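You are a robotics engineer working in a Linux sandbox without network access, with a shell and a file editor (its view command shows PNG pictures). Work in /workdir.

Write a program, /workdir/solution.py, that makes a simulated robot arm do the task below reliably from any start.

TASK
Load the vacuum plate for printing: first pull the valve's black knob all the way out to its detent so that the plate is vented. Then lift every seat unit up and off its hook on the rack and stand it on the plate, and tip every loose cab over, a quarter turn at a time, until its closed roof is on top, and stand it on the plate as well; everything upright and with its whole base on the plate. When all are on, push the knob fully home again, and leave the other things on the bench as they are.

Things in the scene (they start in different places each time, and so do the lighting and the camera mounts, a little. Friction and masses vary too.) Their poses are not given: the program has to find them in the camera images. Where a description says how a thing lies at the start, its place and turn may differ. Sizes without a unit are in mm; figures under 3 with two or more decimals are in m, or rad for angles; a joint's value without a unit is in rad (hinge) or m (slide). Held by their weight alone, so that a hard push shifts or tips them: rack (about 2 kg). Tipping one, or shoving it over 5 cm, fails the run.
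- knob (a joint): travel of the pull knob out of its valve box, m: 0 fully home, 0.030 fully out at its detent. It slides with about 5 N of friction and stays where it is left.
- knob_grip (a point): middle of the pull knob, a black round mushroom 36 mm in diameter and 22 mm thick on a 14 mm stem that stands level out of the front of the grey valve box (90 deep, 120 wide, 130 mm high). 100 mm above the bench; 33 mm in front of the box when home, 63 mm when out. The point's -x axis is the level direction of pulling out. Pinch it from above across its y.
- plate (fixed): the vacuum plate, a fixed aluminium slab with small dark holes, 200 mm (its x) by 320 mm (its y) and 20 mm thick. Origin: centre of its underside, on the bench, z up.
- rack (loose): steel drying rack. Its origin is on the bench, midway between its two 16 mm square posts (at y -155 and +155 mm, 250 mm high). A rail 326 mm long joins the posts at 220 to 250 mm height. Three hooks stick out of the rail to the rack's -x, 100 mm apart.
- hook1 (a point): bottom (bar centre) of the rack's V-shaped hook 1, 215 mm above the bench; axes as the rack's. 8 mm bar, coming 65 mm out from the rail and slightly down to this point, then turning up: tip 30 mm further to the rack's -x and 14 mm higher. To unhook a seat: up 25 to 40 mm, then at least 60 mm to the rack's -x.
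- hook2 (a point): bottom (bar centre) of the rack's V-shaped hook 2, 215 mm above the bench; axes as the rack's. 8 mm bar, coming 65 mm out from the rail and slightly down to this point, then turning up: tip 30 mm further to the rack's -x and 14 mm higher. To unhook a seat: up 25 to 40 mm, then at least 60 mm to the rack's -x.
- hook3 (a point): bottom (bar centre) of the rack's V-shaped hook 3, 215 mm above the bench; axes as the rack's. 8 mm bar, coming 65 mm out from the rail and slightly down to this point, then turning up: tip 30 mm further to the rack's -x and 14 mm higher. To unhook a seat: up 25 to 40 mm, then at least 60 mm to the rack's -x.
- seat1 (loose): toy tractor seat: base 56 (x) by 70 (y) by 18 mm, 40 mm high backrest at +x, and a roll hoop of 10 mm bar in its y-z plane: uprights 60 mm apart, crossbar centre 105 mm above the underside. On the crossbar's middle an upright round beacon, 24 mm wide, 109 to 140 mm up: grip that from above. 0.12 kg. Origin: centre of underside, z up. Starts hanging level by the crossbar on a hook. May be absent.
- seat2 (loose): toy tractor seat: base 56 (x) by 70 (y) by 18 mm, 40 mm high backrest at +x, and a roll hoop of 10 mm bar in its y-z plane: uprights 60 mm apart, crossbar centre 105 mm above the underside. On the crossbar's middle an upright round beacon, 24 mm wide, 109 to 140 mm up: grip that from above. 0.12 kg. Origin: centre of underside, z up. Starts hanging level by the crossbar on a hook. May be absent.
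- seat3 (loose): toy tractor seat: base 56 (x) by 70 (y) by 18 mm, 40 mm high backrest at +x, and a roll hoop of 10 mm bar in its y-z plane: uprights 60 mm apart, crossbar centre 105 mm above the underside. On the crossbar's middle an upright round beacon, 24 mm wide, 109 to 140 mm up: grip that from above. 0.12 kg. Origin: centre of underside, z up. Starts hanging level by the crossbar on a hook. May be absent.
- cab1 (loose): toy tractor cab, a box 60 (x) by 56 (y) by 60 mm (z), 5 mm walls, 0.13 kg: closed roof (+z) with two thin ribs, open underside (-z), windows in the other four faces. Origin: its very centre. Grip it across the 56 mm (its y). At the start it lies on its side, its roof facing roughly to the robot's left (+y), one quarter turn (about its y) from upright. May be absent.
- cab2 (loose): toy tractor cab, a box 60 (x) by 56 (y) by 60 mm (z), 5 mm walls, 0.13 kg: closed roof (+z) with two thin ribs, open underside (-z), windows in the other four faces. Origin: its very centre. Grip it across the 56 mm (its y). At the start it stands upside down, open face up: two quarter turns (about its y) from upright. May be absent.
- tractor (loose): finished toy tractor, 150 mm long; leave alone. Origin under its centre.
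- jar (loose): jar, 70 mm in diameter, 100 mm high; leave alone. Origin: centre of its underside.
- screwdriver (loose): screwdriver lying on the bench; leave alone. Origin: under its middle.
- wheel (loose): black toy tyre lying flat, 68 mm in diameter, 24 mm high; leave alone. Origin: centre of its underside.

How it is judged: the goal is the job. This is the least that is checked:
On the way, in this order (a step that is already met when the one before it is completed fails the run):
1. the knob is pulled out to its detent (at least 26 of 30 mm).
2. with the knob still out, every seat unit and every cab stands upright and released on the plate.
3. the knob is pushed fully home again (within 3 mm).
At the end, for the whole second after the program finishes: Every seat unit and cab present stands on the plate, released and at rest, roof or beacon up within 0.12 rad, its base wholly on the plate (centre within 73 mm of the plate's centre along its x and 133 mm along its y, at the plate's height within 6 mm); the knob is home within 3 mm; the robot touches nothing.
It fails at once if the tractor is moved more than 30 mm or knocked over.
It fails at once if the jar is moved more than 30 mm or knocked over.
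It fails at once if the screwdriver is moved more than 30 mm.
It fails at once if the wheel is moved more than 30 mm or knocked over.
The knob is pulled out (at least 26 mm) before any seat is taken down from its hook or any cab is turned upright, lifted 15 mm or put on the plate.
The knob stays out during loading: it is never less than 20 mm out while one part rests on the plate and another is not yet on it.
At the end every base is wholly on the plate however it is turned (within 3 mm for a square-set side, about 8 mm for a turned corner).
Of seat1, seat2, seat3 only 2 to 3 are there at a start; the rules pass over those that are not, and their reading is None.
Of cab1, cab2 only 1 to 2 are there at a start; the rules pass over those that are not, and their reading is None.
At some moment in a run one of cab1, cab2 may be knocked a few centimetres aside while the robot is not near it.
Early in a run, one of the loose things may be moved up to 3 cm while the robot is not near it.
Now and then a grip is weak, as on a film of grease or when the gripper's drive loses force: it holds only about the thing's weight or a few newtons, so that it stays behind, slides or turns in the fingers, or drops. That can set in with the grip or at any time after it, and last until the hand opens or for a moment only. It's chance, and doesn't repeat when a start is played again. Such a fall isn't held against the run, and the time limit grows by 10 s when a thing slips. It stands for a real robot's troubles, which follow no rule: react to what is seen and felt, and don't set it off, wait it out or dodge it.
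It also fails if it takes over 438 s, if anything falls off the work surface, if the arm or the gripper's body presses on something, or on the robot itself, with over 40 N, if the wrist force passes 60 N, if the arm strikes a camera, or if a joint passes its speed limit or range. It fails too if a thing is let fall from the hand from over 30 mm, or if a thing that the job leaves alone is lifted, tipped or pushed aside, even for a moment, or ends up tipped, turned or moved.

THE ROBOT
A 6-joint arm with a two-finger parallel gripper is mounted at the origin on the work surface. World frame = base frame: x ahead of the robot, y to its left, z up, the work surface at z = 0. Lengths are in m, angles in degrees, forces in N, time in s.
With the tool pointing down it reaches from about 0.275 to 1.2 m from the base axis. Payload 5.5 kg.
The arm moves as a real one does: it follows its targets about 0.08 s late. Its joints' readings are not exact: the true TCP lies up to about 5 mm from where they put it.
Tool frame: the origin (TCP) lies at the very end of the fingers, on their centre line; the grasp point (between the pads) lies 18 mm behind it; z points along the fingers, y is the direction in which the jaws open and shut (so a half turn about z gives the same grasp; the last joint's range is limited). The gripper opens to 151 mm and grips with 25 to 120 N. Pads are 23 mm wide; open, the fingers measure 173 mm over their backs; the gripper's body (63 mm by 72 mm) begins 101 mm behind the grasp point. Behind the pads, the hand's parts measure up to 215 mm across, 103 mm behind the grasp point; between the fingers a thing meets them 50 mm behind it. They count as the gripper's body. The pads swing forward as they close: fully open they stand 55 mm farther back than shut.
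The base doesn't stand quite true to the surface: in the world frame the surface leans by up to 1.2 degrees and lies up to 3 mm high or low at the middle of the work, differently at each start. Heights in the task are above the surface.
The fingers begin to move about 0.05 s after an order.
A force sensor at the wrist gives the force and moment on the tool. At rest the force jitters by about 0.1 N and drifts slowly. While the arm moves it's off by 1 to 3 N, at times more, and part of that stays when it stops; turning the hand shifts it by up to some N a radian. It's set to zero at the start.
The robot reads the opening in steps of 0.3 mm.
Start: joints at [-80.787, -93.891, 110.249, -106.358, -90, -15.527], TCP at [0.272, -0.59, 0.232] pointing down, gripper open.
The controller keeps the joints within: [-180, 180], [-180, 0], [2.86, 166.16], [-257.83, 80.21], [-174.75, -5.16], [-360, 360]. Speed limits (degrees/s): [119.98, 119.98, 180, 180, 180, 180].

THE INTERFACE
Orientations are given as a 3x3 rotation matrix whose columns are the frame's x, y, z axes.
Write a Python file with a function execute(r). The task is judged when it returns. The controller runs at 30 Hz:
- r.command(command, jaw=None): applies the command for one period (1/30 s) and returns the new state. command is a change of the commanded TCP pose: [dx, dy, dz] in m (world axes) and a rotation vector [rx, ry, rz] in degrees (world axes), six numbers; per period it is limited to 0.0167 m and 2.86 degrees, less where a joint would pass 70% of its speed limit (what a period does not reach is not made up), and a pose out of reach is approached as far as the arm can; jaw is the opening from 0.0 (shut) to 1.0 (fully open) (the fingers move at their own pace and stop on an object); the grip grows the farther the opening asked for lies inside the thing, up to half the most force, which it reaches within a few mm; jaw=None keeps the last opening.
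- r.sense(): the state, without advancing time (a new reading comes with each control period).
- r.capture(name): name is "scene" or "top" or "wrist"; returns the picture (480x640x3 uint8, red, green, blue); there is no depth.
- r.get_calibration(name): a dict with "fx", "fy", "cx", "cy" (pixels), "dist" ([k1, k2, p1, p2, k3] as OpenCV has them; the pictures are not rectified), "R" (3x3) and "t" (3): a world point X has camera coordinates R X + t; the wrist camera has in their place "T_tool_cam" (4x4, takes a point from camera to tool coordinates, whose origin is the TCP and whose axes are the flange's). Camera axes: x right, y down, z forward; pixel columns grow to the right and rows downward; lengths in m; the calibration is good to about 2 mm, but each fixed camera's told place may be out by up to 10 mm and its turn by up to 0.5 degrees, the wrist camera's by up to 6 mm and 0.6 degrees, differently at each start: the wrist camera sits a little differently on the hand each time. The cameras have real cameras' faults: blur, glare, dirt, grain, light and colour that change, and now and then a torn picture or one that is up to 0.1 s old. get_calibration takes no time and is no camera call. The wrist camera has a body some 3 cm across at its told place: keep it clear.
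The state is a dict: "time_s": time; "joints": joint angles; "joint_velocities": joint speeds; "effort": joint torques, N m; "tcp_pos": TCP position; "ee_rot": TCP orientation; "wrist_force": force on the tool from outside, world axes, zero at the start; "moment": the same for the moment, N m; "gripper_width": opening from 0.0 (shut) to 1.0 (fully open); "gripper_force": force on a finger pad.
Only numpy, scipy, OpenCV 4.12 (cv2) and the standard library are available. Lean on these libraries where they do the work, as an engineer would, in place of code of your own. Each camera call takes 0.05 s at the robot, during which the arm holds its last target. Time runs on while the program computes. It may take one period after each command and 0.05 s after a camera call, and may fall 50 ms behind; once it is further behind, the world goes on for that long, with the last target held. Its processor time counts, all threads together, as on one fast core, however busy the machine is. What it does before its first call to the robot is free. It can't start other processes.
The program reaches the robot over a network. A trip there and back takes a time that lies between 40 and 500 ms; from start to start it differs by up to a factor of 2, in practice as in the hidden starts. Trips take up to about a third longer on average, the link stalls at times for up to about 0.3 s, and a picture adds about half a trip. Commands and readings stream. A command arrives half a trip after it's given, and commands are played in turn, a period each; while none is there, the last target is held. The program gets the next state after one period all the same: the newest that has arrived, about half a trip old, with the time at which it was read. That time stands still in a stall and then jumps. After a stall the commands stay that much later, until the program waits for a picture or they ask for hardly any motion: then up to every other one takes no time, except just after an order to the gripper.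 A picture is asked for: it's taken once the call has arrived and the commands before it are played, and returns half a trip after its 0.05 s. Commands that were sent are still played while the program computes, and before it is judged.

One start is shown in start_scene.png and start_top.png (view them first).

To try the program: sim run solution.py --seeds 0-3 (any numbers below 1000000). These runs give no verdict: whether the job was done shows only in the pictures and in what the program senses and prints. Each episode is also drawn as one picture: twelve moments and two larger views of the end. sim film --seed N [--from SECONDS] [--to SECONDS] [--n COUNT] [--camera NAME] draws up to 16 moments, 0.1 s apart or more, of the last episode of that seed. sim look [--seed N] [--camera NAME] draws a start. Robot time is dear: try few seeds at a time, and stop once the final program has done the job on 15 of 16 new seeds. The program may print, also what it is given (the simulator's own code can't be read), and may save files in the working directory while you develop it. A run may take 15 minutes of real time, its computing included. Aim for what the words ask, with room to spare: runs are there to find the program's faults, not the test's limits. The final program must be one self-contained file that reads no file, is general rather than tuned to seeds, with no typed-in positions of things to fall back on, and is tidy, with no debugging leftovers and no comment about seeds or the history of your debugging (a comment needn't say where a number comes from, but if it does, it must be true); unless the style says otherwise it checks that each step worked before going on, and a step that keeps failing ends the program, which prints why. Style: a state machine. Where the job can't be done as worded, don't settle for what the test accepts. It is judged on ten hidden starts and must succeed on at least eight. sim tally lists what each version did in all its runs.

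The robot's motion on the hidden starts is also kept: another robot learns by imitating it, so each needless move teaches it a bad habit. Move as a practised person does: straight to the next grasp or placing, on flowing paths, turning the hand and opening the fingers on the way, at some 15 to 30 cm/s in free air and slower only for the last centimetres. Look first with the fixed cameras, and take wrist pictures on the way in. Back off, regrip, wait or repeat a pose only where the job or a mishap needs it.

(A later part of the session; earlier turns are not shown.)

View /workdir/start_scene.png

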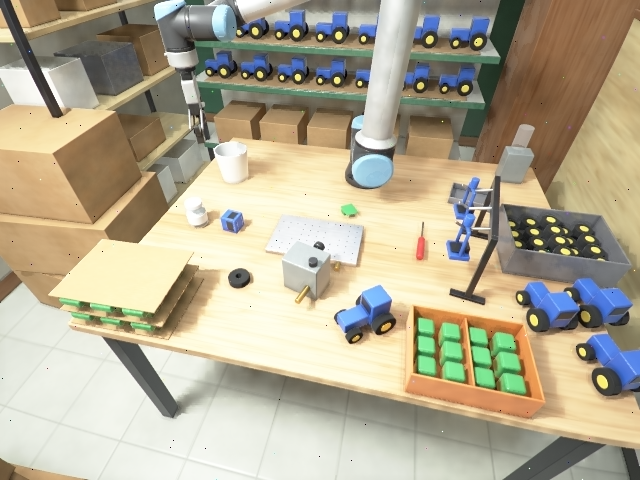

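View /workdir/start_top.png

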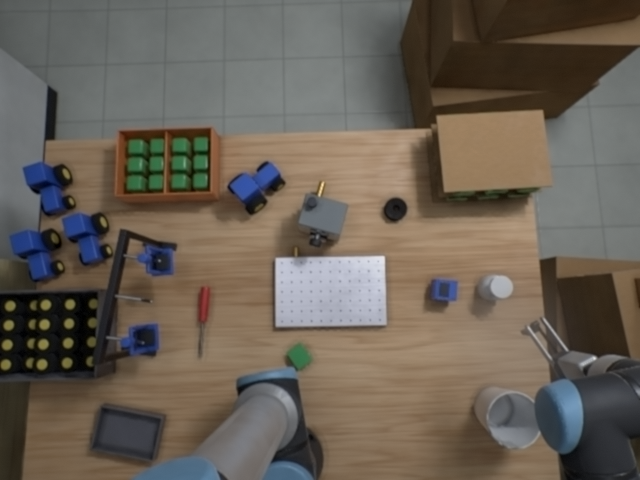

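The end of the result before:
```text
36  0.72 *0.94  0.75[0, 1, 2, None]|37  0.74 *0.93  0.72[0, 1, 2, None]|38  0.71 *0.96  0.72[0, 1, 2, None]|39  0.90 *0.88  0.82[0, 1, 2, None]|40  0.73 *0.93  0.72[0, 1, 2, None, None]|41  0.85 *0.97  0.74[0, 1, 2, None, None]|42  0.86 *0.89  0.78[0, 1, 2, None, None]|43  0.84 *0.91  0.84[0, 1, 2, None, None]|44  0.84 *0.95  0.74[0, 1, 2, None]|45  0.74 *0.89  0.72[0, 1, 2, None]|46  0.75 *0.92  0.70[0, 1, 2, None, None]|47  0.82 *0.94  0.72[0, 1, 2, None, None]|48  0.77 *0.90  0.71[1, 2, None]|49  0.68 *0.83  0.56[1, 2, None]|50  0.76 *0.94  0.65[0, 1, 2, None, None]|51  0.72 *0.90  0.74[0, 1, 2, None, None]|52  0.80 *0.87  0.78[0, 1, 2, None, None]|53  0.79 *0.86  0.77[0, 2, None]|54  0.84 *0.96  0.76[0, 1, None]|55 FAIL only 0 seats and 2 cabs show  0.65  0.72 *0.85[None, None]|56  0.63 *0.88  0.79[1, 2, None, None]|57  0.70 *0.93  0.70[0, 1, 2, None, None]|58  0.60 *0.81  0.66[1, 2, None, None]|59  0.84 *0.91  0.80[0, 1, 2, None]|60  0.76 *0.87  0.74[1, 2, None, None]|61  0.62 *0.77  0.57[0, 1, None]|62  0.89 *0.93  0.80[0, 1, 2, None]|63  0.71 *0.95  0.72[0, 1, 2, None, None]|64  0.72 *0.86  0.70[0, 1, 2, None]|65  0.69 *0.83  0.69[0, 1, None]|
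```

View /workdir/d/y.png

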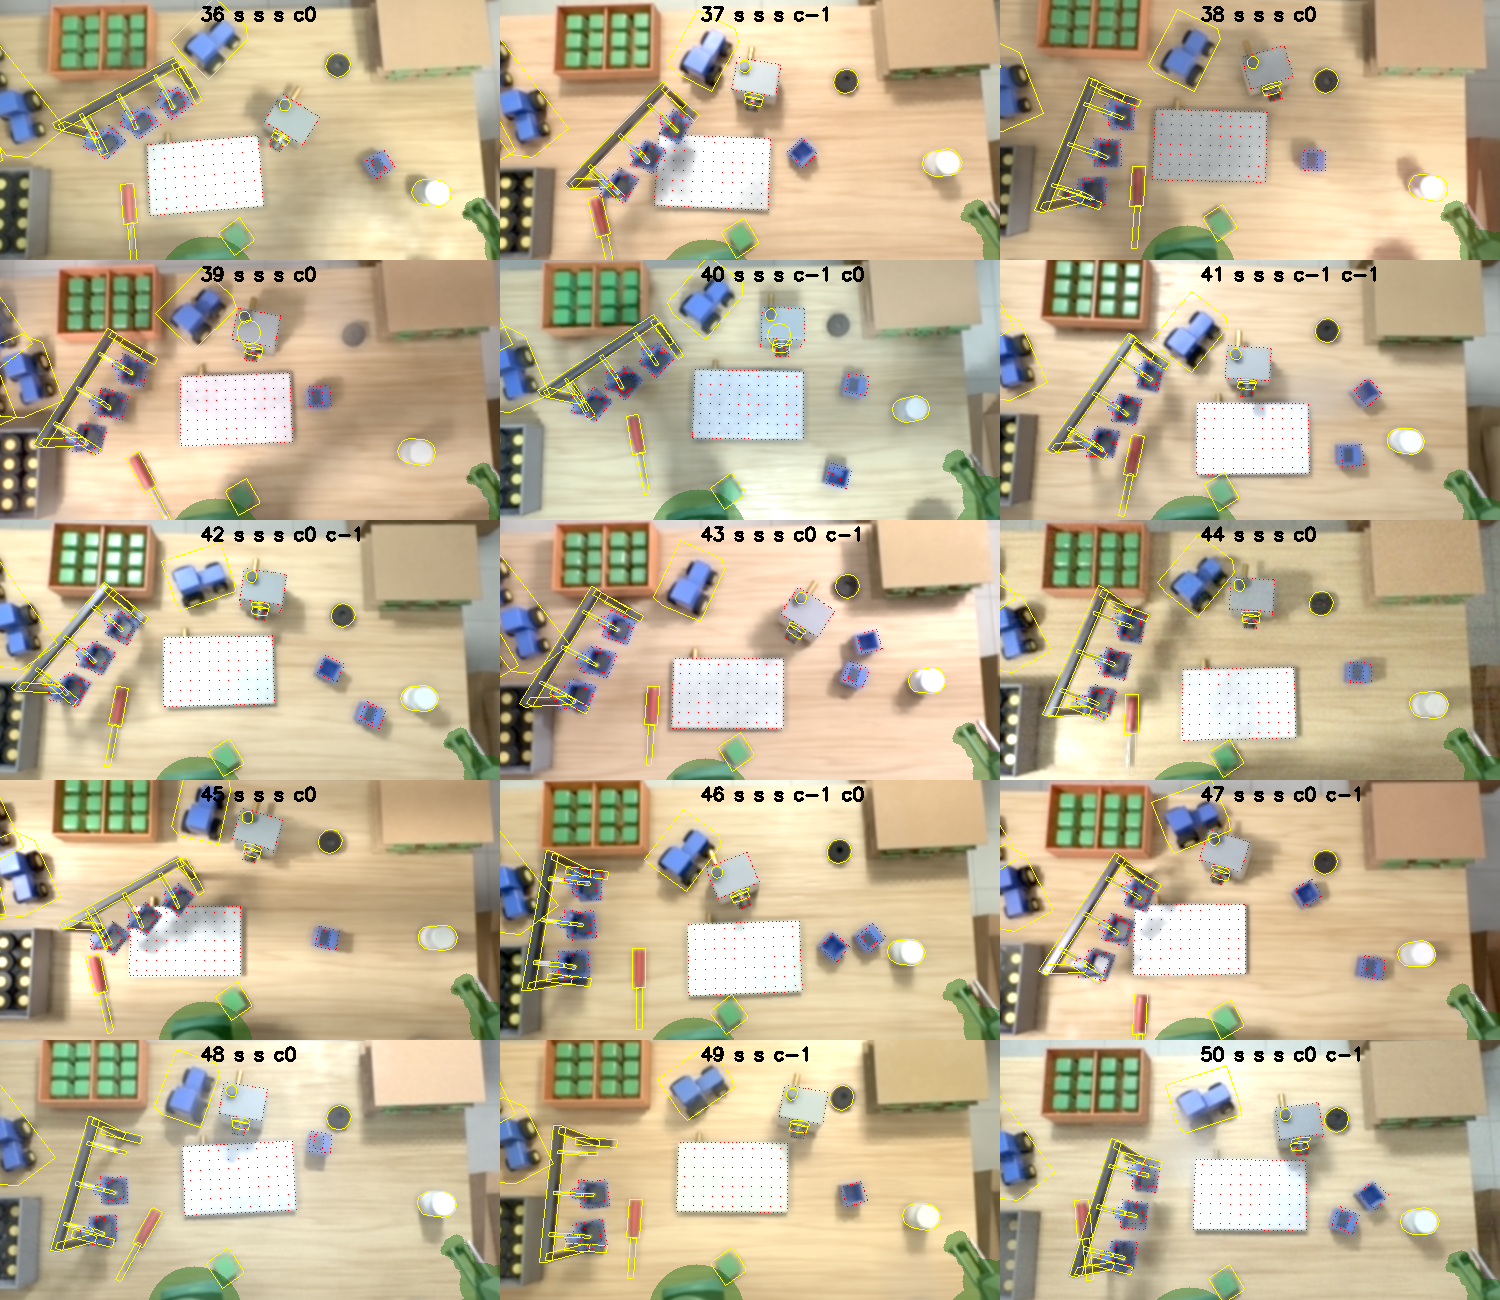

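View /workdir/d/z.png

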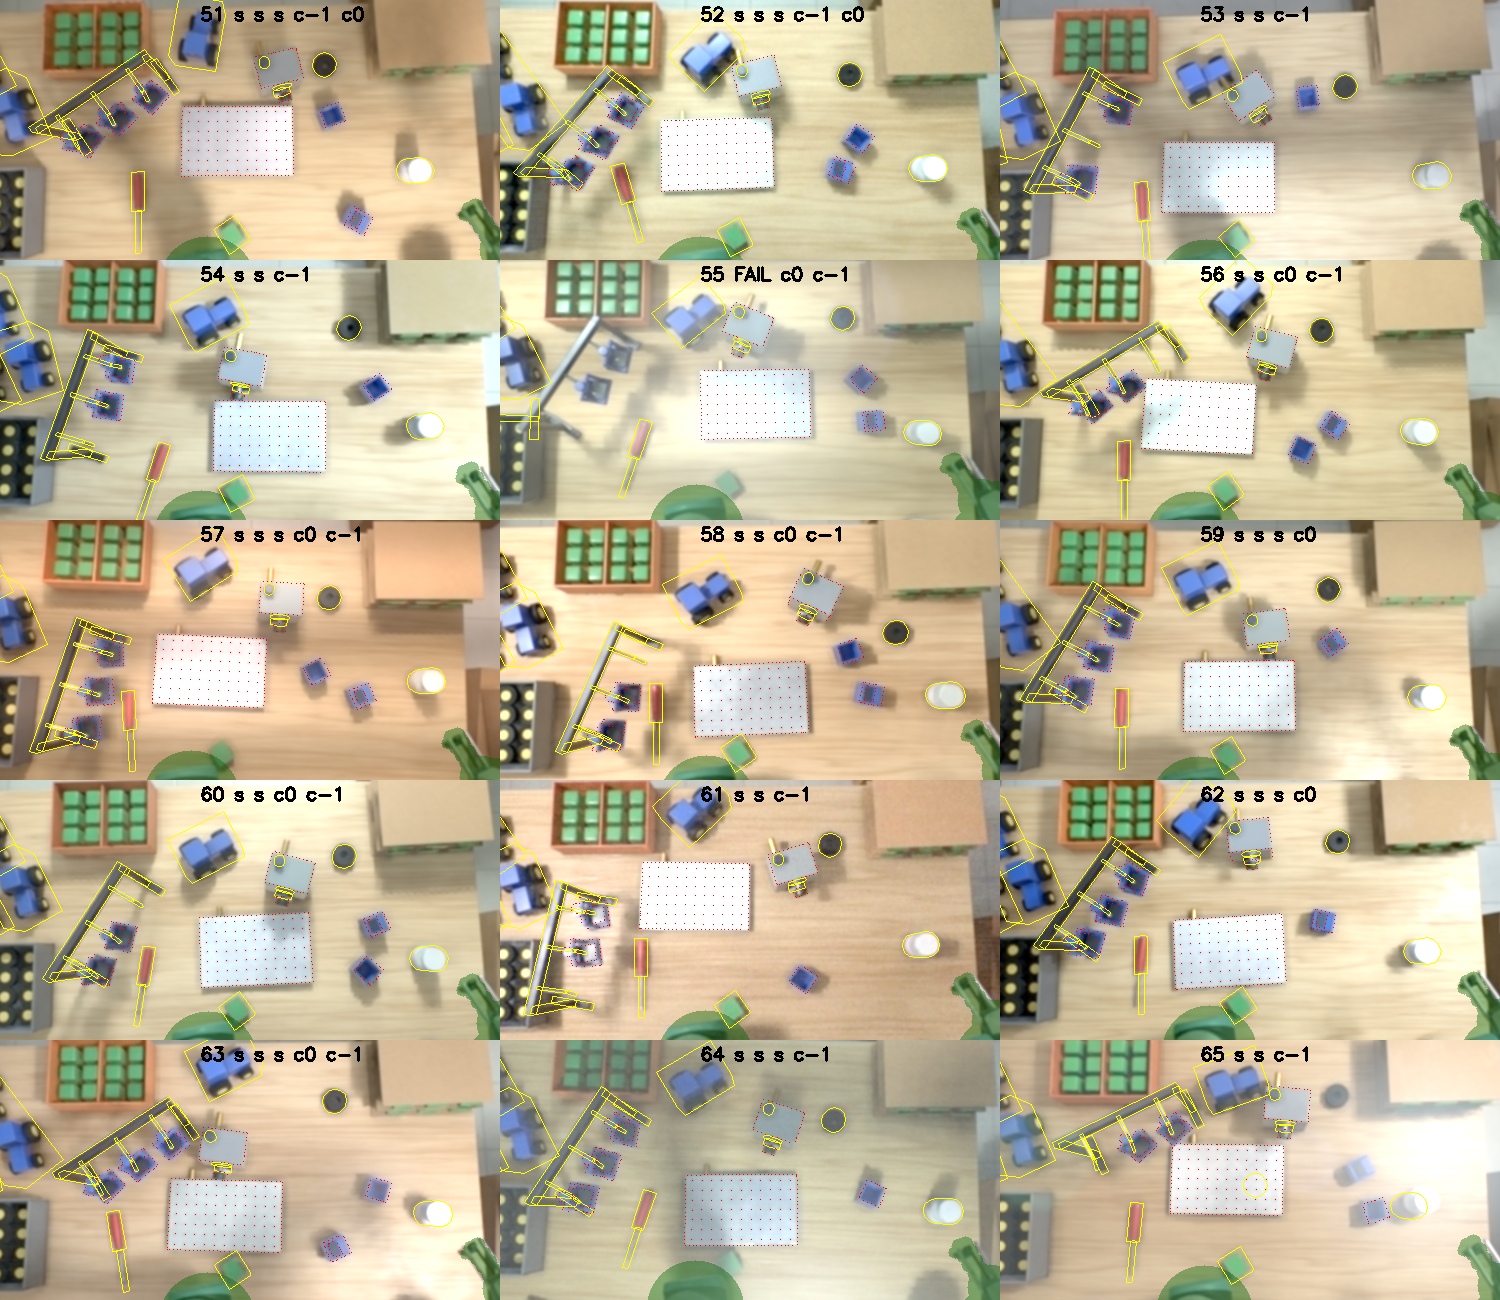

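```bash
cd /workdir && wc -l src/*.py && cat src/c_vision.py src/d_scene.py | head -c 29000
```

```bash
cd /workdir && cat src/c_vision.py src/d_scene.py | tail -c +29001; cat t10.py
```

```bash
cd /workdir && cat src/g_job.py
```

```text
   148 src/a_geometry.py
   186 src/b_shapes.py
   437 src/c_vision.py
   548 src/d_scene.py
   294 src/e_plan.py
   146 src/f_arm.py
   314 src/g_job.py
  2073 total


# ---------------------------------------------------------------- estimation

class Belief:
    """Kalman filter over small corrections to poses.

    A pose is a chain: a tuple of fixed 4x4 matrices and joints. A joint is a slice of the filter's
    state that holds a correction along and about x, y and z.
    """

    def __init__(self):
        self.mean, self.cov = np.zeros(0), np.zeros((0, 0))

    def joint(self, mm=(0, 0, 0), deg=(0, 0, 0)):
        self.mean, self.cov = np.pad(self.mean, (0, 6)), np.pad(self.cov, (0, 6))
        return self.reset(slice(len(self.mean) - 6, len(self.mean)), mm, deg)

    def reset(self, joint, mm, deg=(0, 0, 0)):
        """Forget a joint's correction and give it these standard deviations."""
        self.mean, self.cov = self.mean.copy(), self.cov.copy()
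        self.mean[joint] = self.cov[joint] = self.cov[:, joint] = 0
        self.cov[joint, joint] = np.diag(np.r_[np.multiply(mm, MM), np.multiply(deg, DEG)] ** 2)
        return joint

    def loosen(self, joint, mm, deg):
        self.cov = self.cov.copy()
        self.cov[joint, joint] += np.diag(np.r_[np.multiply(mm, MM), np.multiply(deg, DEG)] ** 2)

    def unroll(self, chain):
        """The pose at the end of a chain, and each joint with the pose at which it acts."""
        pose, joints = np.eye(4), []
        for item in chain:
            if isinstance(item, slice):
                pose = pose @ shift(self.mean[item][:3]) @ turn(self.mean[item][3:])
                joints.append((item, pose))
            else:
                pose = pose @ item
        return pose, joints

    def pose(self, chain):
        return self.unroll(chain)[0]

    def correct(self, view, matches, prior, slack):
        """One robust Gauss-Newton step from a prior (mean, covariance) on a picture's matches."""
        camera, camera_joints = self.unroll(view.chain)
        rows, errors = [], []
        for chain, points, normals, pixels, sigma in matches:
            pose, joints = self.unroll(chain)
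            points = apply(pose, points)
            seen = apply(inv(camera), points) @ view.matrix.T
            guess = seen[:, :2] / seen[:, 2:]
            error = ((pixels - guess) * normals).sum(1)
            slope = np.c_[normals, -(guess * normals).sum(1)] / seen[:, 2:] @ view.matrix @ camera[:3, :3].T
            jacobian = np.zeros((len(points), len(self.mean)))
            for sign, group in ((1, joints), (-1, camera_joints)):
                for joint, at in group:
                    twists = np.c_[slope @ at[:3, :3], np.cross(points - at[:3, 3], slope) @ at[:3, :3]]
                    jacobian[:, joint] += sign * twists
            weight = 1 / (sigma * (1 + (error / slack) ** 2))
            rows.append(jacobian * weight[:, None])
            errors.append(error * weight)
        jacobian, (mean, cov) = np.vstack(rows), prior
        error = np.concatenate(errors) + jacobian @ (self.mean - mean)
        used = np.flatnonzero(np.abs(jacobian).sum(0) * cov.diagonal())
        jacobian = jacobian[:, used]
        information = jacobian.T @ jacobian
        gain = cov[:, used] @ inv(np.eye(len(used)) + information @ cov[np.ix_(used, used)])
        self.mean = mean + gain @ (jacobian.T @ error)
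        self.cov = cov - gain @ information @ cov[used]
        self.cov = (self.cov + self.cov.T) / 2


class Body:
    """A shape whose pose is a chain."""

    def __init__(self, belief, shape, chain=()):
        self.belief, self.shape, self.chain = belief, shape, chain

    @cached_property
    def joint(self):
        return self.belief.joint()

    @property
    def pose(self):
        return self.belief.pose(self.chain)

    @property
    def centre(self):
        return apply(self.pose, self.shape.centre)

    def rest_at(self, pose, mm=(8, 8, 0), deg=(0, 0, 5)):
        """Forget what was known and start from a rough pose, loose about the shape's centre."""
        pivot = shift(apply(pose, self.shape.centre))
        self.chain = (pivot, self.belief.reset(self.joint, mm, deg), inv(pivot) @ pose)
        return self


# ---------------------------------------------------------------- pictures

def ramp(value, low, high):
    return np.clip((value - low) / (high - low), 0, 1)


def sample(image, pixels):
    """Values of an image at a two-dimensional array of pixels; zero outside."""
    return cv2.remap(image, pixels.astype(np.float32), None, cv2.INTER_LINEAR)


class View:
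    """An undistorted picture, its camera's chain, and maps of its colours."""

    def __init__(self, belief, image, calibration, chain, wrist):
        self.belief, self.chain, self.wrist = belief, chain, wrist
        c = calibration
        self.matrix = np.array([[c["fx"], 0, c["cx"]], [0, c["fy"], c["cy"]], [0, 0, 1]])
        if np.any(c["dist"]):
            image = cv2.undistort(image, self.matrix, np.asarray(c["dist"], float))
        self.image = cv2.GaussianBlur(image.astype(np.float32), (0, 0), 0.8)
        self.free = np.ones(image.shape[:2], np.uint8)
        self.last_evidence = None, None

    @property
    def pose(self):
        return self.belief.pose(self.chain)

    def project(self, points):
        seen = apply(inv(self.pose), points) @ self.matrix.T
        return seen[..., :2] / np.maximum(seen[..., 2:], 0.01)

    def rays(self, pixels):
        return np.c_[pixels, np.ones(len(pixels))] @ (self.pose[:3, :3] @ inv(self.matrix)).T

    def at_height(self, pixels, height):
        eye, rays = self.pose[:3, 3], self.rays(pixels)
        return eye + rays * (height - eye[2]) / rays[:, 2:]

    def blank(self, mask, pieces, border):
        for piece in pieces:
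            outline = cv2.convexHull(self.project(piece.corners).clip(-9999, 9999).round().astype(np.int32))
            cv2.fillConvexPoly(mask, outline, 0)
            cv2.polylines(mask, [outline], True, 0, 2 * border + 1)

    def is_free(self, pixels):
        return sample(self.free, pixels[None])[0] > 0

    @cached_property
    def level(self):
        return float(np.median(self.image[::8, ::8, 1][self.free[::8, ::8] > 0])) + 1

    @cached_property
    def colours(self):
        """How blue, grey and black each pixel is (0 to 1), judged against the bench's wood."""
        red, green, blue = cv2.split(cv2.log(self.image + 0.06 * self.level + 1))
        warmth, blueness = red - blue, blue - green
        sparse = np.s_[140:400:4, 100:540:4] if not self.wrist else np.s_[:300:4, ::4]
        usual = warmth[sparse][self.free[sparse] > 0]
        wood = (np.abs(warmth[sparse] - np.percentile(usual, 70)) < 0.05) & (self.free[sparse] > 0)
        wood_warmth, wood_blueness, wood_light = (np.median(m[sparse][wood]) for m in (warmth, blueness, green))
        is_blue = ramp(blueness - wood_blueness / 2, 0.19, 0.35) * ramp(wood_warmth - warmth, 0.3, 0.5)
        not_wood = np.maximum(ramp(wood_warmth - warmth, 0.13, 0.30), ramp(wood_light - green, 0.7, 1.1))
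        is_grey = not_wood * (1 - is_blue) * (1 - ramp(green - np.maximum(red, blue), 0.15, 0.3))
        return {BLUE: is_blue, GREY: is_grey, BLACK: is_grey * ramp(wood_light - green, 0.3, 0.7),
                WHITE: is_grey * ramp(green - wood_light, -0.4, -0.1)}

    @cached_property
    def votes(self):
        """Maps for and against each colour, and (under its negative) against it outside an outline."""
        blue, grey, black, white = (self.colours[colour] for colour in (BLUE, GREY, BLACK, WHITE))
        votes = {NOTHING: np.ones_like(blue), BLUE: 2 * blue - 1, GREY: 2 * grey - 1, PANEL: 2 * grey - 1,
                 BLACK: grey + black - 1, WHITE: grey + white - 1,
                 -BLUE: -blue, -GREY: -grey - blue, -BLACK: -grey - blue, -WHITE: -white}
        if not self.wrist:  # from afar the colours of a small part run together
            votes[BLUE] = votes[PANEL] = np.minimum(3 * blue + 0.8 * grey - 1, 1)
        return votes

    def known(self, ignore):
        """Mask of the pixels that show neither the robot nor some bodies."""
        mask = self.free.copy()
        for body in ignore:
            self.blank(mask, moved(body.shape, body.pose), 3)
        return mask

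    def evidence(self, ignore):
        """The votes, with none where the robot or some bodies are."""
        key = tuple(body.pose.round(3).tobytes() for body in ignore)
        if key != self.last_evidence[0]:
            known = self.known(ignore)
            self.last_evidence = key, {colour: values * known for colour, values in self.votes.items()}
        return self.last_evidence[1]

    @cached_property
    def spots(self):
        """Centres of the small dark spots."""
        grey = cv2.cvtColor(self.image, cv2.COLOR_RGB2GRAY)
        surround = cv2.morphologyEx(grey, cv2.MORPH_CLOSE, np.ones((11, 11)))
        depth = (surround - grey) / (surround + 8)
        peaks = (depth == cv2.dilate(depth, np.ones((7, 7)))) & (depth > 0.12) & (self.free > 0)
        pixels = np.argwhere(peaks[5:-5, 5:-5])[:, ::-1] + 5
        window = np.array(list(product(range(-4, 5), repeat=2)))
        patches = depth[pixels[:, 1:] + window[:, 1], pixels[:, :1] + window[:, 0]]
        weights = np.maximum(patches - patches.max(1, keepdims=True) / 2, 0)
        alone = weights[:, np.abs(window).max(1) == 4].sum(1) == 0
        return (pixels + weights @ window / weights.sum(1, keepdims=True))[alone]


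Probes = namedtuple("Probes", "points colours areas")
Find = namedtuple("Find", "score pose quality seen")


def probes_of(shape, eye, count, play):
    """Points all over a shape as seen from an eye, by colour, and a ring some play outside it."""
    sight = shape.centre - eye
    axes = np.linalg.svd([sight])[2][1:]
    rays = shape.corners - eye
    flat = rays @ axes.T * (sight @ sight / (rays @ sight))[:, None]
    low, high = flat.min(0) - 12 * MM - play, flat.max(0) + 12 * MM + play
    step = np.sqrt(np.prod(high - low) / count)
    cells = np.stack(np.meshgrid(*[np.arange(a, b, step) for a, b in zip(low, high)]), -1)
    rays = sight + cells.reshape(-1, 2) @ axes
    depth, piece = (a.reshape(cells.shape[:2]) for a in shape.trace(eye, rays))
    inner = round(play / step)
    close, nearest = (-maximum_filter(-depth, 2 * n + 1) for n in (inner, inner + max(1, round(10 * MM / step))))
    colours = np.where(piece >= 0, shape.colours[piece], -shape.colours[0]).ravel()
    depth = np.where(piece >= 0, depth, np.where(np.isfinite(close), np.inf, nearest)).ravel()
    keep = np.isfinite(depth)
    colours = colours[keep]
    ring_weight = 1 if shape.colours[0] == BLUE else shape.alone * (colours > 0).sum() / max(1, (colours < 0).sum())
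    return Probes(eye + rays[keep] * depth[keep, None], colours, step * step * np.where(colours > 0, 1, ring_weight))


def sweep(view, maps, probes, pose, offsets):
    """For each offset of a pose, the area over which the picture agrees with sets of probes.

    All sets but the first stand for things that may be absent: they never count against a pose.
    """
    camera = view.matrix @ inv(view.pose)[:3]
    moves = (offsets @ camera[:, :3].T).astype(np.float32)
    totals = np.zeros((len(probes), len(offsets)))
    for total, (points, colours, areas) in zip(totals, probes):
        points = apply(camera, apply(pose, points)).astype(np.float32)
        for colour in np.unique(colours):
            u, v, w = (moves[:, i:i + 1] + points[colours == colour, i] for i in range(3))
            total += cv2.remap(maps[colour], u / w, v / w, cv2.INTER_LINEAR) @ areas[colours == colour]
    return totals[0] + totals[1:].clip(0).sum(0)


def search(view, shapes, poses, radius, step, ignore=(), count=500, plane=(X, Y)):
    """Slide each of some poses in a plane; return the one that suits the picture best."""
    offsets, maps, eye = around(radius, step)[:, :2] @ plane, view.evidence(ignore), view.pose[:3, 3]
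    best = None
    for pose in poses:
        probes = [probes_of(shape, apply(inv(pose), eye), count, step / 2 + 2 * MM) for shape in shapes]
        scores = sweep(view, maps, probes, pose, offsets)
        if best is None or scores.max() > best[0]:
            best = scores.max(), shift(offsets[scores.argmax()]) @ pose, probes
    score, pose, probes = best
    points, colours, areas = (np.concatenate(column) for column in zip(*probes))
    whole = areas @ (colours > 0)
    seen = areas @ ((colours > 0) * sample(maps[NOTHING], view.project(apply(pose, points))[None])[0])
    return Find(score, pose, score / max(seen, 0.3 * whole), seen / whole)


def spun(pose, degrees, pivot=None):
    """A pose turned about the vertical by each of some angles."""
    return [turned(pose, Z * angle * DEG, pose[:3, 3] if pivot is None else pivot) for angle in degrees]


def scan(view, shapes, degrees, xs, ys, ignore=(), keep=1, count=200):
    """The likeliest poses of upright shapes anywhere in a part of the bench."""
    step = 12 * MM
    xs, ys = np.arange(*xs, step), np.arange(*ys, step)
    offsets, maps, poses = grid(xs, ys), view.evidence(ignore), spun(np.eye(4), degrees)
    probes = [probes_of(shape, shape.centre + Z, count, step) for shape in shapes]
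    scores = np.array([sweep(view, maps, probes, pose, offsets) for pose in poses])
    scores = scores.reshape(len(poses), len(xs), len(ys))
    peaks = np.argwhere(scores == maximum_filter(scores, 5))
    peaks = peaks[np.argsort(-scores[tuple(peaks.T)])[:keep]]
    return [shift((xs[i], ys[j], 0)) @ poses[k] for k, i, j in peaks]


# ---------------------------------------------------------------- fitting models to edges

Outline = namedtuple("Outline", "chain points normals blue_side sigma")


def image_normals(view, points, tangents):
    along = view.project(points + tangents * MM) - view.project(points)
    return along[:, ::-1] * (1, -1) / (norm(along, axis=1, keepdims=True) + 1e-9)


def first_hits(view, pixels, bodies):
    """Depth and colour of what the models put at some pixels, and which piece of which body."""
    eye, rays = view.pose[:3, 3], view.rays(pixels)
    depths, colours, owners = [], [], []
    for number, body in enumerate(bodies):
        local = inv(body.pose)
        depth, piece = body.shape.trace(apply(local, eye), rays @ local[:3, :3].T)
        depths.append(depth), colours.append(body.shape.colours[piece])
        owners.append(np.where(piece < 0, -1, piece + 100 * number))
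    nearest = np.argmin(depths, axis=0), np.arange(len(pixels))
    return tuple(np.array(values)[nearest] for values in (depths, colours, owners))


def outline_of(view, body, others):
    """The points on a body's edges that should show in a picture.

    A face seen at a grazing angle mirrors its surroundings, so it counts as background.
    """
    pose, edges = body.pose, body.shape.edges
    sight = apply(inv(pose), view.pose[:3, 3]) - edges.points
    sight /= norm(sight, axis=1, keepdims=True)
    left, right = ((sight * side).sum(1) > (0.5 if body.shape is CAB else 0.2) for side in (edges.left, edges.right))
    points, is_blue = apply(pose, edges.points), body.shape.colours[0] == BLUE
    pixels = view.project(points)
    keep = (left != right) | (left & right & (body.shape is VALVE))
    keep = np.flatnonzero(keep & ((points[:, 2] > 15 * MM) | is_blue) & view.is_free(pixels))
    keep = keep[np.unique(np.c_[pixels[keep] // 4, edges.pieces[keep]], axis=0, return_index=True)[1]]
    if not len(keep):
        return Outline(body.chain, np.zeros((0, 3)), np.zeros((0, 2)), np.zeros(0), 1.0)
    points, pixels = points[keep], pixels[keep]
    normals = image_normals(view, points, edges.tangents[keep] @ pose[:3, :3].T)
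    bodies = [body] + [other for other in others if other is not body]
    depth, colours, owners = (values.reshape(3, -1) for values in first_hits(
        view, np.vstack([pixels, pixels + 2 * normals, pixels - 2 * normals]), bodies))
    own, blue_side = owners[1:] == edges.pieces[keep], 1.0 * (colours[1] == BLUE) - (colours[2] == BLUE)
    shows = (depth[0] > apply(inv(view.pose), points)[:, 2] - 4 * MM) & own.any(0)
    if body.shape is VALVE:  # grey is bluer than wood
        blue_side = np.where((colours[1:] == NOTHING).any(0), 1.0 * own[0] - own[1], 0)
    if is_blue:
        shows &= (blue_side != 0) | (own.all(0) & (body.shape is CAB))
    sigma = (0.8 if view.wrist else 2.0) * np.sqrt(max(1, shows.sum() / 30))
    return Outline(body.chain, edges.points[keep][shows], normals[shows], blue_side[shows], sigma)


def edge_strength(view, pixels, normals, blue_side, reach):
    """Strength of the edge at each step along the normals through some pixels."""
    steps = np.arange(-reach - 2, reach + 3)
    line = pixels[:, None] + steps[:, None] * normals[:, None]
    along = (normals[:, ::-1] * (1, -1))[:, None]
    profile = sum(sample(view.image, line + k * along) for k in (-1.5, 0, 1.5)) / 3
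    change = profile[:, 2:] - profile[:, :-2]
    bluer = (change @ (-0.6, -0.3, 0.9)) * blue_side[:, None]
    strength = norm(change, axis=2) / 1.7
    strength = np.where(blue_side[:, None] != 0, np.sqrt(strength * np.maximum(bluer, 0)), strength)
    return strength / (profile.mean((1, 2))[:, None] + 0.2 * view.level + 3)


def match_edges(view, outline, reach):
    """Pair outline points with the best edge near each; also tell how well they agree, 0 to 1."""
    pixels = view.project(apply(view.belief.pose(outline.chain), outline.points))
    strength = edge_strength(view, pixels, outline.normals, outline.blue_side, reach)
    before, here, after = strength[:, :-2], strength[:, 1:-1], strength[:, 2:]
    steps = np.arange(-reach, reach + 1)
    merit = here * (here >= before) * (here > after) * np.exp(-(steps / reach) ** 2)
    best = np.arange(len(pixels)), merit.argmax(1)
    before, here, after = before[best], here[best], after[best]
    offset = steps[best[1]] + (after - before) / np.maximum(2 * (2 * here - before - after), 1e-6)
    good = (merit[best] > 0) & (here > 0.04)
    found = pixels + offset[:, None] * outline.normals
    sigma = outline.sigma / ramp(here[good], 0, 0.15)
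    match = outline.chain, outline.points[good], outline.normals[good], found[good], sigma
    return match, np.mean(good * np.exp(-(offset / 2) ** 2))


def snap(view, body, others, radius, degrees, reach):
    """The pose near a body's at which its outline lies best on the picture's edges, and how well."""
    outline, offsets = outline_of(view, body, others), around(radius, radius / 9)
    pixels = view.project(apply(body.pose, outline.points))
    if len(pixels) < 8:
        return body.pose, 0.0
    strength = np.sqrt(ramp(edge_strength(view, pixels, outline.normals, outline.blue_side, reach), 0.02, 0.2))
    poses, scores = spun(body.pose, degrees), []
    for pose in poses:
        steps = ((view.project(apply(pose, outline.points) + offsets[:, None]) - pixels) * outline.normals).sum(2)
        rows = np.broadcast_to(np.arange(len(pixels)), steps.shape)
        scores.append(sample(strength, np.dstack([steps + reach + 1, rows])).mean(1))
    spin, offset = np.unravel_index(np.argmax(scores), np.shape(scores))
    return shift(offsets[offset]) @ poses[spin], np.max(scores)


def match_holes(view, plate, reach):
    """Pair the plate's holes with dark spots, by the shift on which most of them agree."""
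    pixels = view.project(apply(plate.pose, PLATE_HOLES))
    inside = view.is_free(pixels)
    pixels, holes = pixels[inside], PLATE_HOLES[inside]
    if min(len(pixels), len(view.spots)) < 8:
        return []
    distance, nearest = cKDTree(view.spots).query(pixels)
    offsets, near = view.spots[nearest] - pixels, distance < reach
    agree = (norm(offsets[:, None] - offsets, axis=2) < min(reach, 3)) & near & near[:, None]
    good = agree[agree.sum(1).argmax()]
    if good.sum() < 8:
        return []
    return [(plate.chain, holes[good], np.tile(axis, (good.sum(), 1)), view.spots[nearest[good]], 0.4)
            for axis in np.eye(2)]


def steer(view, body, pose, prior):
    """Move the belief's mean so that a body appears where a search has found it."""
    points = np.array(list(product(*zip(body.shape.low, body.shape.high))))
    pixels = view.project(apply(pose, points))
    matches = [(body.chain, points, np.tile(axis, (8, 1)), pixels, 3.0) for axis in np.eye(2)]
    view.belief.correct(view, matches, (view.belief.mean, prior[1]), np.inf)


def refine(view, outline, reaches, prior, plate=None):
    """Update the belief from an outline and the plate's holes; return the outline's support."""
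    if len(outline.points) < 8:
        return 0.0
    for reach in reaches:
        matches = [match_edges(view, outline, reach)[0]] + (match_holes(view, plate, 1.5 * reach) if plate else [])
        for _ in range(2):
            view.belief.correct(view, matches, prior, 0.6 * reach)
    return match_edges(view, outline, 3)[1]


def calibrate_on_fingers(view, tool, opening):
    """Correct the wrist camera's mount from where the fingertips appear, if they show well."""
    belief = view.belief
    points, tangents = finger_edges(opening)
    pose = belief.pose(tool)
    normals = image_normals(view, apply(pose, points), tangents @ pose[:3, :3].T)
    light = cv2.log(cv2.GaussianBlur(view.image, (0, 0), 1.2).mean(2) + 0.2 * view.level)
    slope = np.dstack([cv2.Sobel(light, cv2.CV_32F, 1, 0), cv2.Sobel(light, cv2.CV_32F, 0, 1)]) / 8
    ticks = np.arange(-10, 10.1, 0.8) * MM
    errors = np.array(list(product(ticks, ticks, ticks[2:-2:2])))
    pixels = view.project(apply(pose, points + errors[:, None]))
    scores = np.sqrt(np.minimum(np.abs((sample(slope, pixels) * normals).sum(2)), 0.12)).mean(1)
    prior = belief.mean, belief.cov
    belief.correct(view, [(tool, points, normals, pixels[scores.argmax()], 1.0)], prior, np.inf)
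    outline = Outline(tool, points, normals, np.zeros(len(points)), 1.0)
    for reach in (4, 3, 2):
        match, support = match_edges(view, outline, reach)
        belief.correct(view, [match], prior, 0.6 * reach)
    if support < 0.6:
        belief.mean, belief.cov = prior


# ---------------------------------------------------------------- what is on the bench

SEAT_LIES = [turn(rotvec * DEG) for rotvec in (X * 0, X * 90, X * -90, Y * 97, Y * -97)]
CAB_LIES = [turn(rotvec * DEG) for rotvec in (Y * 0, Y * 90, Y * -90, Y * 180, X * 90, X * -90)]
CAB_SYMMETRIES = [lie @ turn(Z * spin * DEG) for spin in (0, 90) for lie in CAB_LIES]
LOADED_RACK = [Shape(*RACK.pieces[:3], alone=0.4),
               *[Shape(*moved(SEAT, shift((*hook[:2], HANGING_HEIGHT)))) for hook in HOOKS]]
RAIL = Shape(RACK.pieces[0])
CLOSED_VALVE = Shape(*VALVE.pieces, *moved(KNOB, shift(KNOB_HOME)), alone=0.8)


def resting(shape, orientation, place, floor):
    """A part on the side nearest to an orientation, its centre above a place, flat on a floor."""
    ups = [orientation[:3, :3] @ lie[2, :3] for lie in (SEAT_LIES if shape is SEAT else CAB_LIES)]
    righting = Rotation.align_vectors([Z], [max(ups, key=lambda up: up[2])])[0].as_rotvec()
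    pose = turn(righting) @ placed(orientation, np.zeros(3))
    return placed(pose, np.r_[place[:2] - apply(pose, shape.centre)[:2], floor - shape.lowest(pose)])


def together(bodies):
    """Several bodies as one shape, in the bench's frame."""
    return Shape(*[piece for body in bodies for piece in moved(body.shape, body.pose)])


def footprint(points):
    """The smallest rectangle around points on the bench: its pose, and its length and width."""
    centre, size, angle = cv2.minAreaRect(points[:, :2].astype(np.float32))
    return shift((*centre, 0)) @ turn(Z * (angle + 90 * (size[1] > size[0])) * DEG), np.sort(size)[::-1]


def box_around(size, border_mm, height_mm):
    x, y = size / 2 / MM + border_mm
    return Shape(block((-x, x), (-y, y), (0, height_mm), BLUE))


def is_hollow(view, pose):
    """Whether the top face of a cab is darker just inside its rim, all the way round."""
    top = np.sign(pose[2, 2]) * CAB_HALF[2] * Z
    ratios = []
    for out, along in ((X, Y), (-X, Y), (Y, X), (-Y, X)):
        edge = top + out * CAB_HALF + np.outer(np.linspace(-15, 15, 7), along) * MM
        rim, inside = (view.project(apply(pose, edge - out * inset * MM)) for inset in (2.5, 9))
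        bright = sample(view.image[..., 1], np.array([rim, inside])) + 1
        ratios += list((bright[1] / bright[0])[view.is_free(rim) & view.is_free(inside)])
    return np.median(ratios) < 0.8 if len(ratios) > 6 else pose[2, 2] < 0


class Part(Body):
    """A seat or a cab."""

    def __init__(self, belief, shape, hook=None):
        super().__init__(belief, shape)
        self.hook = hook        # the number of the hook on which it hangs
        self.confirmed = False  # seen from close by
        self.loaded = False     # stands on the plate
        self.cleared = False    # was doubted from afar, but stood on the plate all the same
        self.name = "seat" if shape is SEAT else "cab"
        self.balls = SEAT_BALLS if shape is SEAT else CAB_BALLS
        self.balance = Z * (22 * MM if shape is SEAT else 0)  # about where its weight acts

    @property
    def upright(self):
        return self.pose[2, 2] > np.cos(6 * DEG)

    def balls_in(self, pose):
        """The balls that cover it, when it has some pose."""
        return np.c_[apply(pose, self.balls[:, :3]), self.balls[:, 3]]

    def hang_at(self, pose):
        pivot = shift(apply(pose, Z * CROSSBAR))
        self.chain = (pivot, self.belief.reset(self.joint, (5, 5, 1), (2, 2, 6)), inv(pivot) @ pose)
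        return self


class Scene:
    """Everything the cameras have told so far."""

    def __init__(self, r):
        self.belief = belief = Belief()
        self.calibration = {name: r.get_calibration(name) for name in ("top", "scene", "wrist")}
        middle = shift(X * 0.5)
        self.base = (middle, belief.joint((0, 0, 2), (0.6, 0.6, 0)), inv(middle))
        self.joint_errors = [belief.joint(deg=(0, 0, 0.15)) for _ in range(6)]
        self.mounts = {}
        for name, c in self.calibration.items():
            if name == "wrist":
                self.mounts[name] = (np.array(c["T_tool_cam"]), belief.joint((3.5,) * 3, (0.35,) * 3))
            else:
                camera = inv(np.vstack([np.c_[c["R"], c["t"]], (0, 0, 0, 1)]))
                self.mounts[name] = self.base + (camera, belief.joint((6,) * 3, (0.3,) * 3))
        self.plate, self.valve, self.fittings, self.knob, self.rack, self.jar, self.wheel = (
            Body(belief, shape) for shape in (PLATE, VALVE, VALVE_FITTINGS, KNOB, RACK, JAR, WHEEL))
        self.parts, self.bystanders = [], []  # the latter are only to be kept clear of

    # The arm, with the errors of its readings

    @property
    def reading_error(self):
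        return np.array([self.belief.mean[joint][5] for joint in self.joint_errors])

    def tool_chain(self, readings):
        chain = self.base + (ROOT,)
        for i, error in enumerate(self.joint_errors):
            chain += (error, link(i, readings[i]))
        return chain + (FLANGE,)

    def frames(self, readings):
        base = self.belief.pose(self.base)
        return [base @ frame for frame in forward(readings + self.reading_error)]

    def readings_for(self, poses):
        joints, usable = inverse(inv(self.belief.pose(self.base)) @ poses)
        return joints - self.reading_error, usable

    def view(self, name, image, readings, opening):
        """Make a View, with the robot itself blanked out."""
        wrist, frames = name == "wrist", self.frames(readings)
        chain = self.mounts[name]
        if wrist:
            chain = self.tool_chain(readings) + chain
        view = View(self.belief, image, self.calibration[name], chain, wrist)
        if wrist:
            view.blank(view.free, [Piece(apply(frames[5], p.corners), GREY) for p in hand_pieces(opening)], 6)
        else:
            for i, cover in {**ARM_BALLS, 5: hand_balls(opening)}.items():
                centres = apply(frames[i], cover[:, :3])
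                sizes = 1.15 * view.matrix[0, 0] * cover[:, 3] / apply(inv(view.pose), centres)[:, 2].clip(0.05)
                for pixel, size in zip(view.project(centres), sizes):
                    cv2.circle(view.free, pixel.clip(-9999, 9999).astype(int), int(size) + 2, 0, -1)
        cv2.rectangle(view.free, (0, 0), (639, 479), 0, 9)
        return view

    # Finding things

    @property
    def bodies(self):
        return [self.plate, self.valve, self.fittings, self.knob, self.rack, self.jar, self.wheel,
                *self.bystanders, *self.parts]

    def fit(self, view, body, found=None, reaches=(6, 4, 3, 2), least=0.42, trial=False):
        """Fit a body to a picture's edges, from where it was found; return the support, 0 if too low.

        The belief learns nothing from a fit with too little support, nor from a trial.
        """
        prior = self.belief.mean, self.belief.cov
        if found is not None:
            steer(view, body, found, prior)
        outline = outline_of(view, body, [other for other in self.bodies if other.chain])
        support = refi
```

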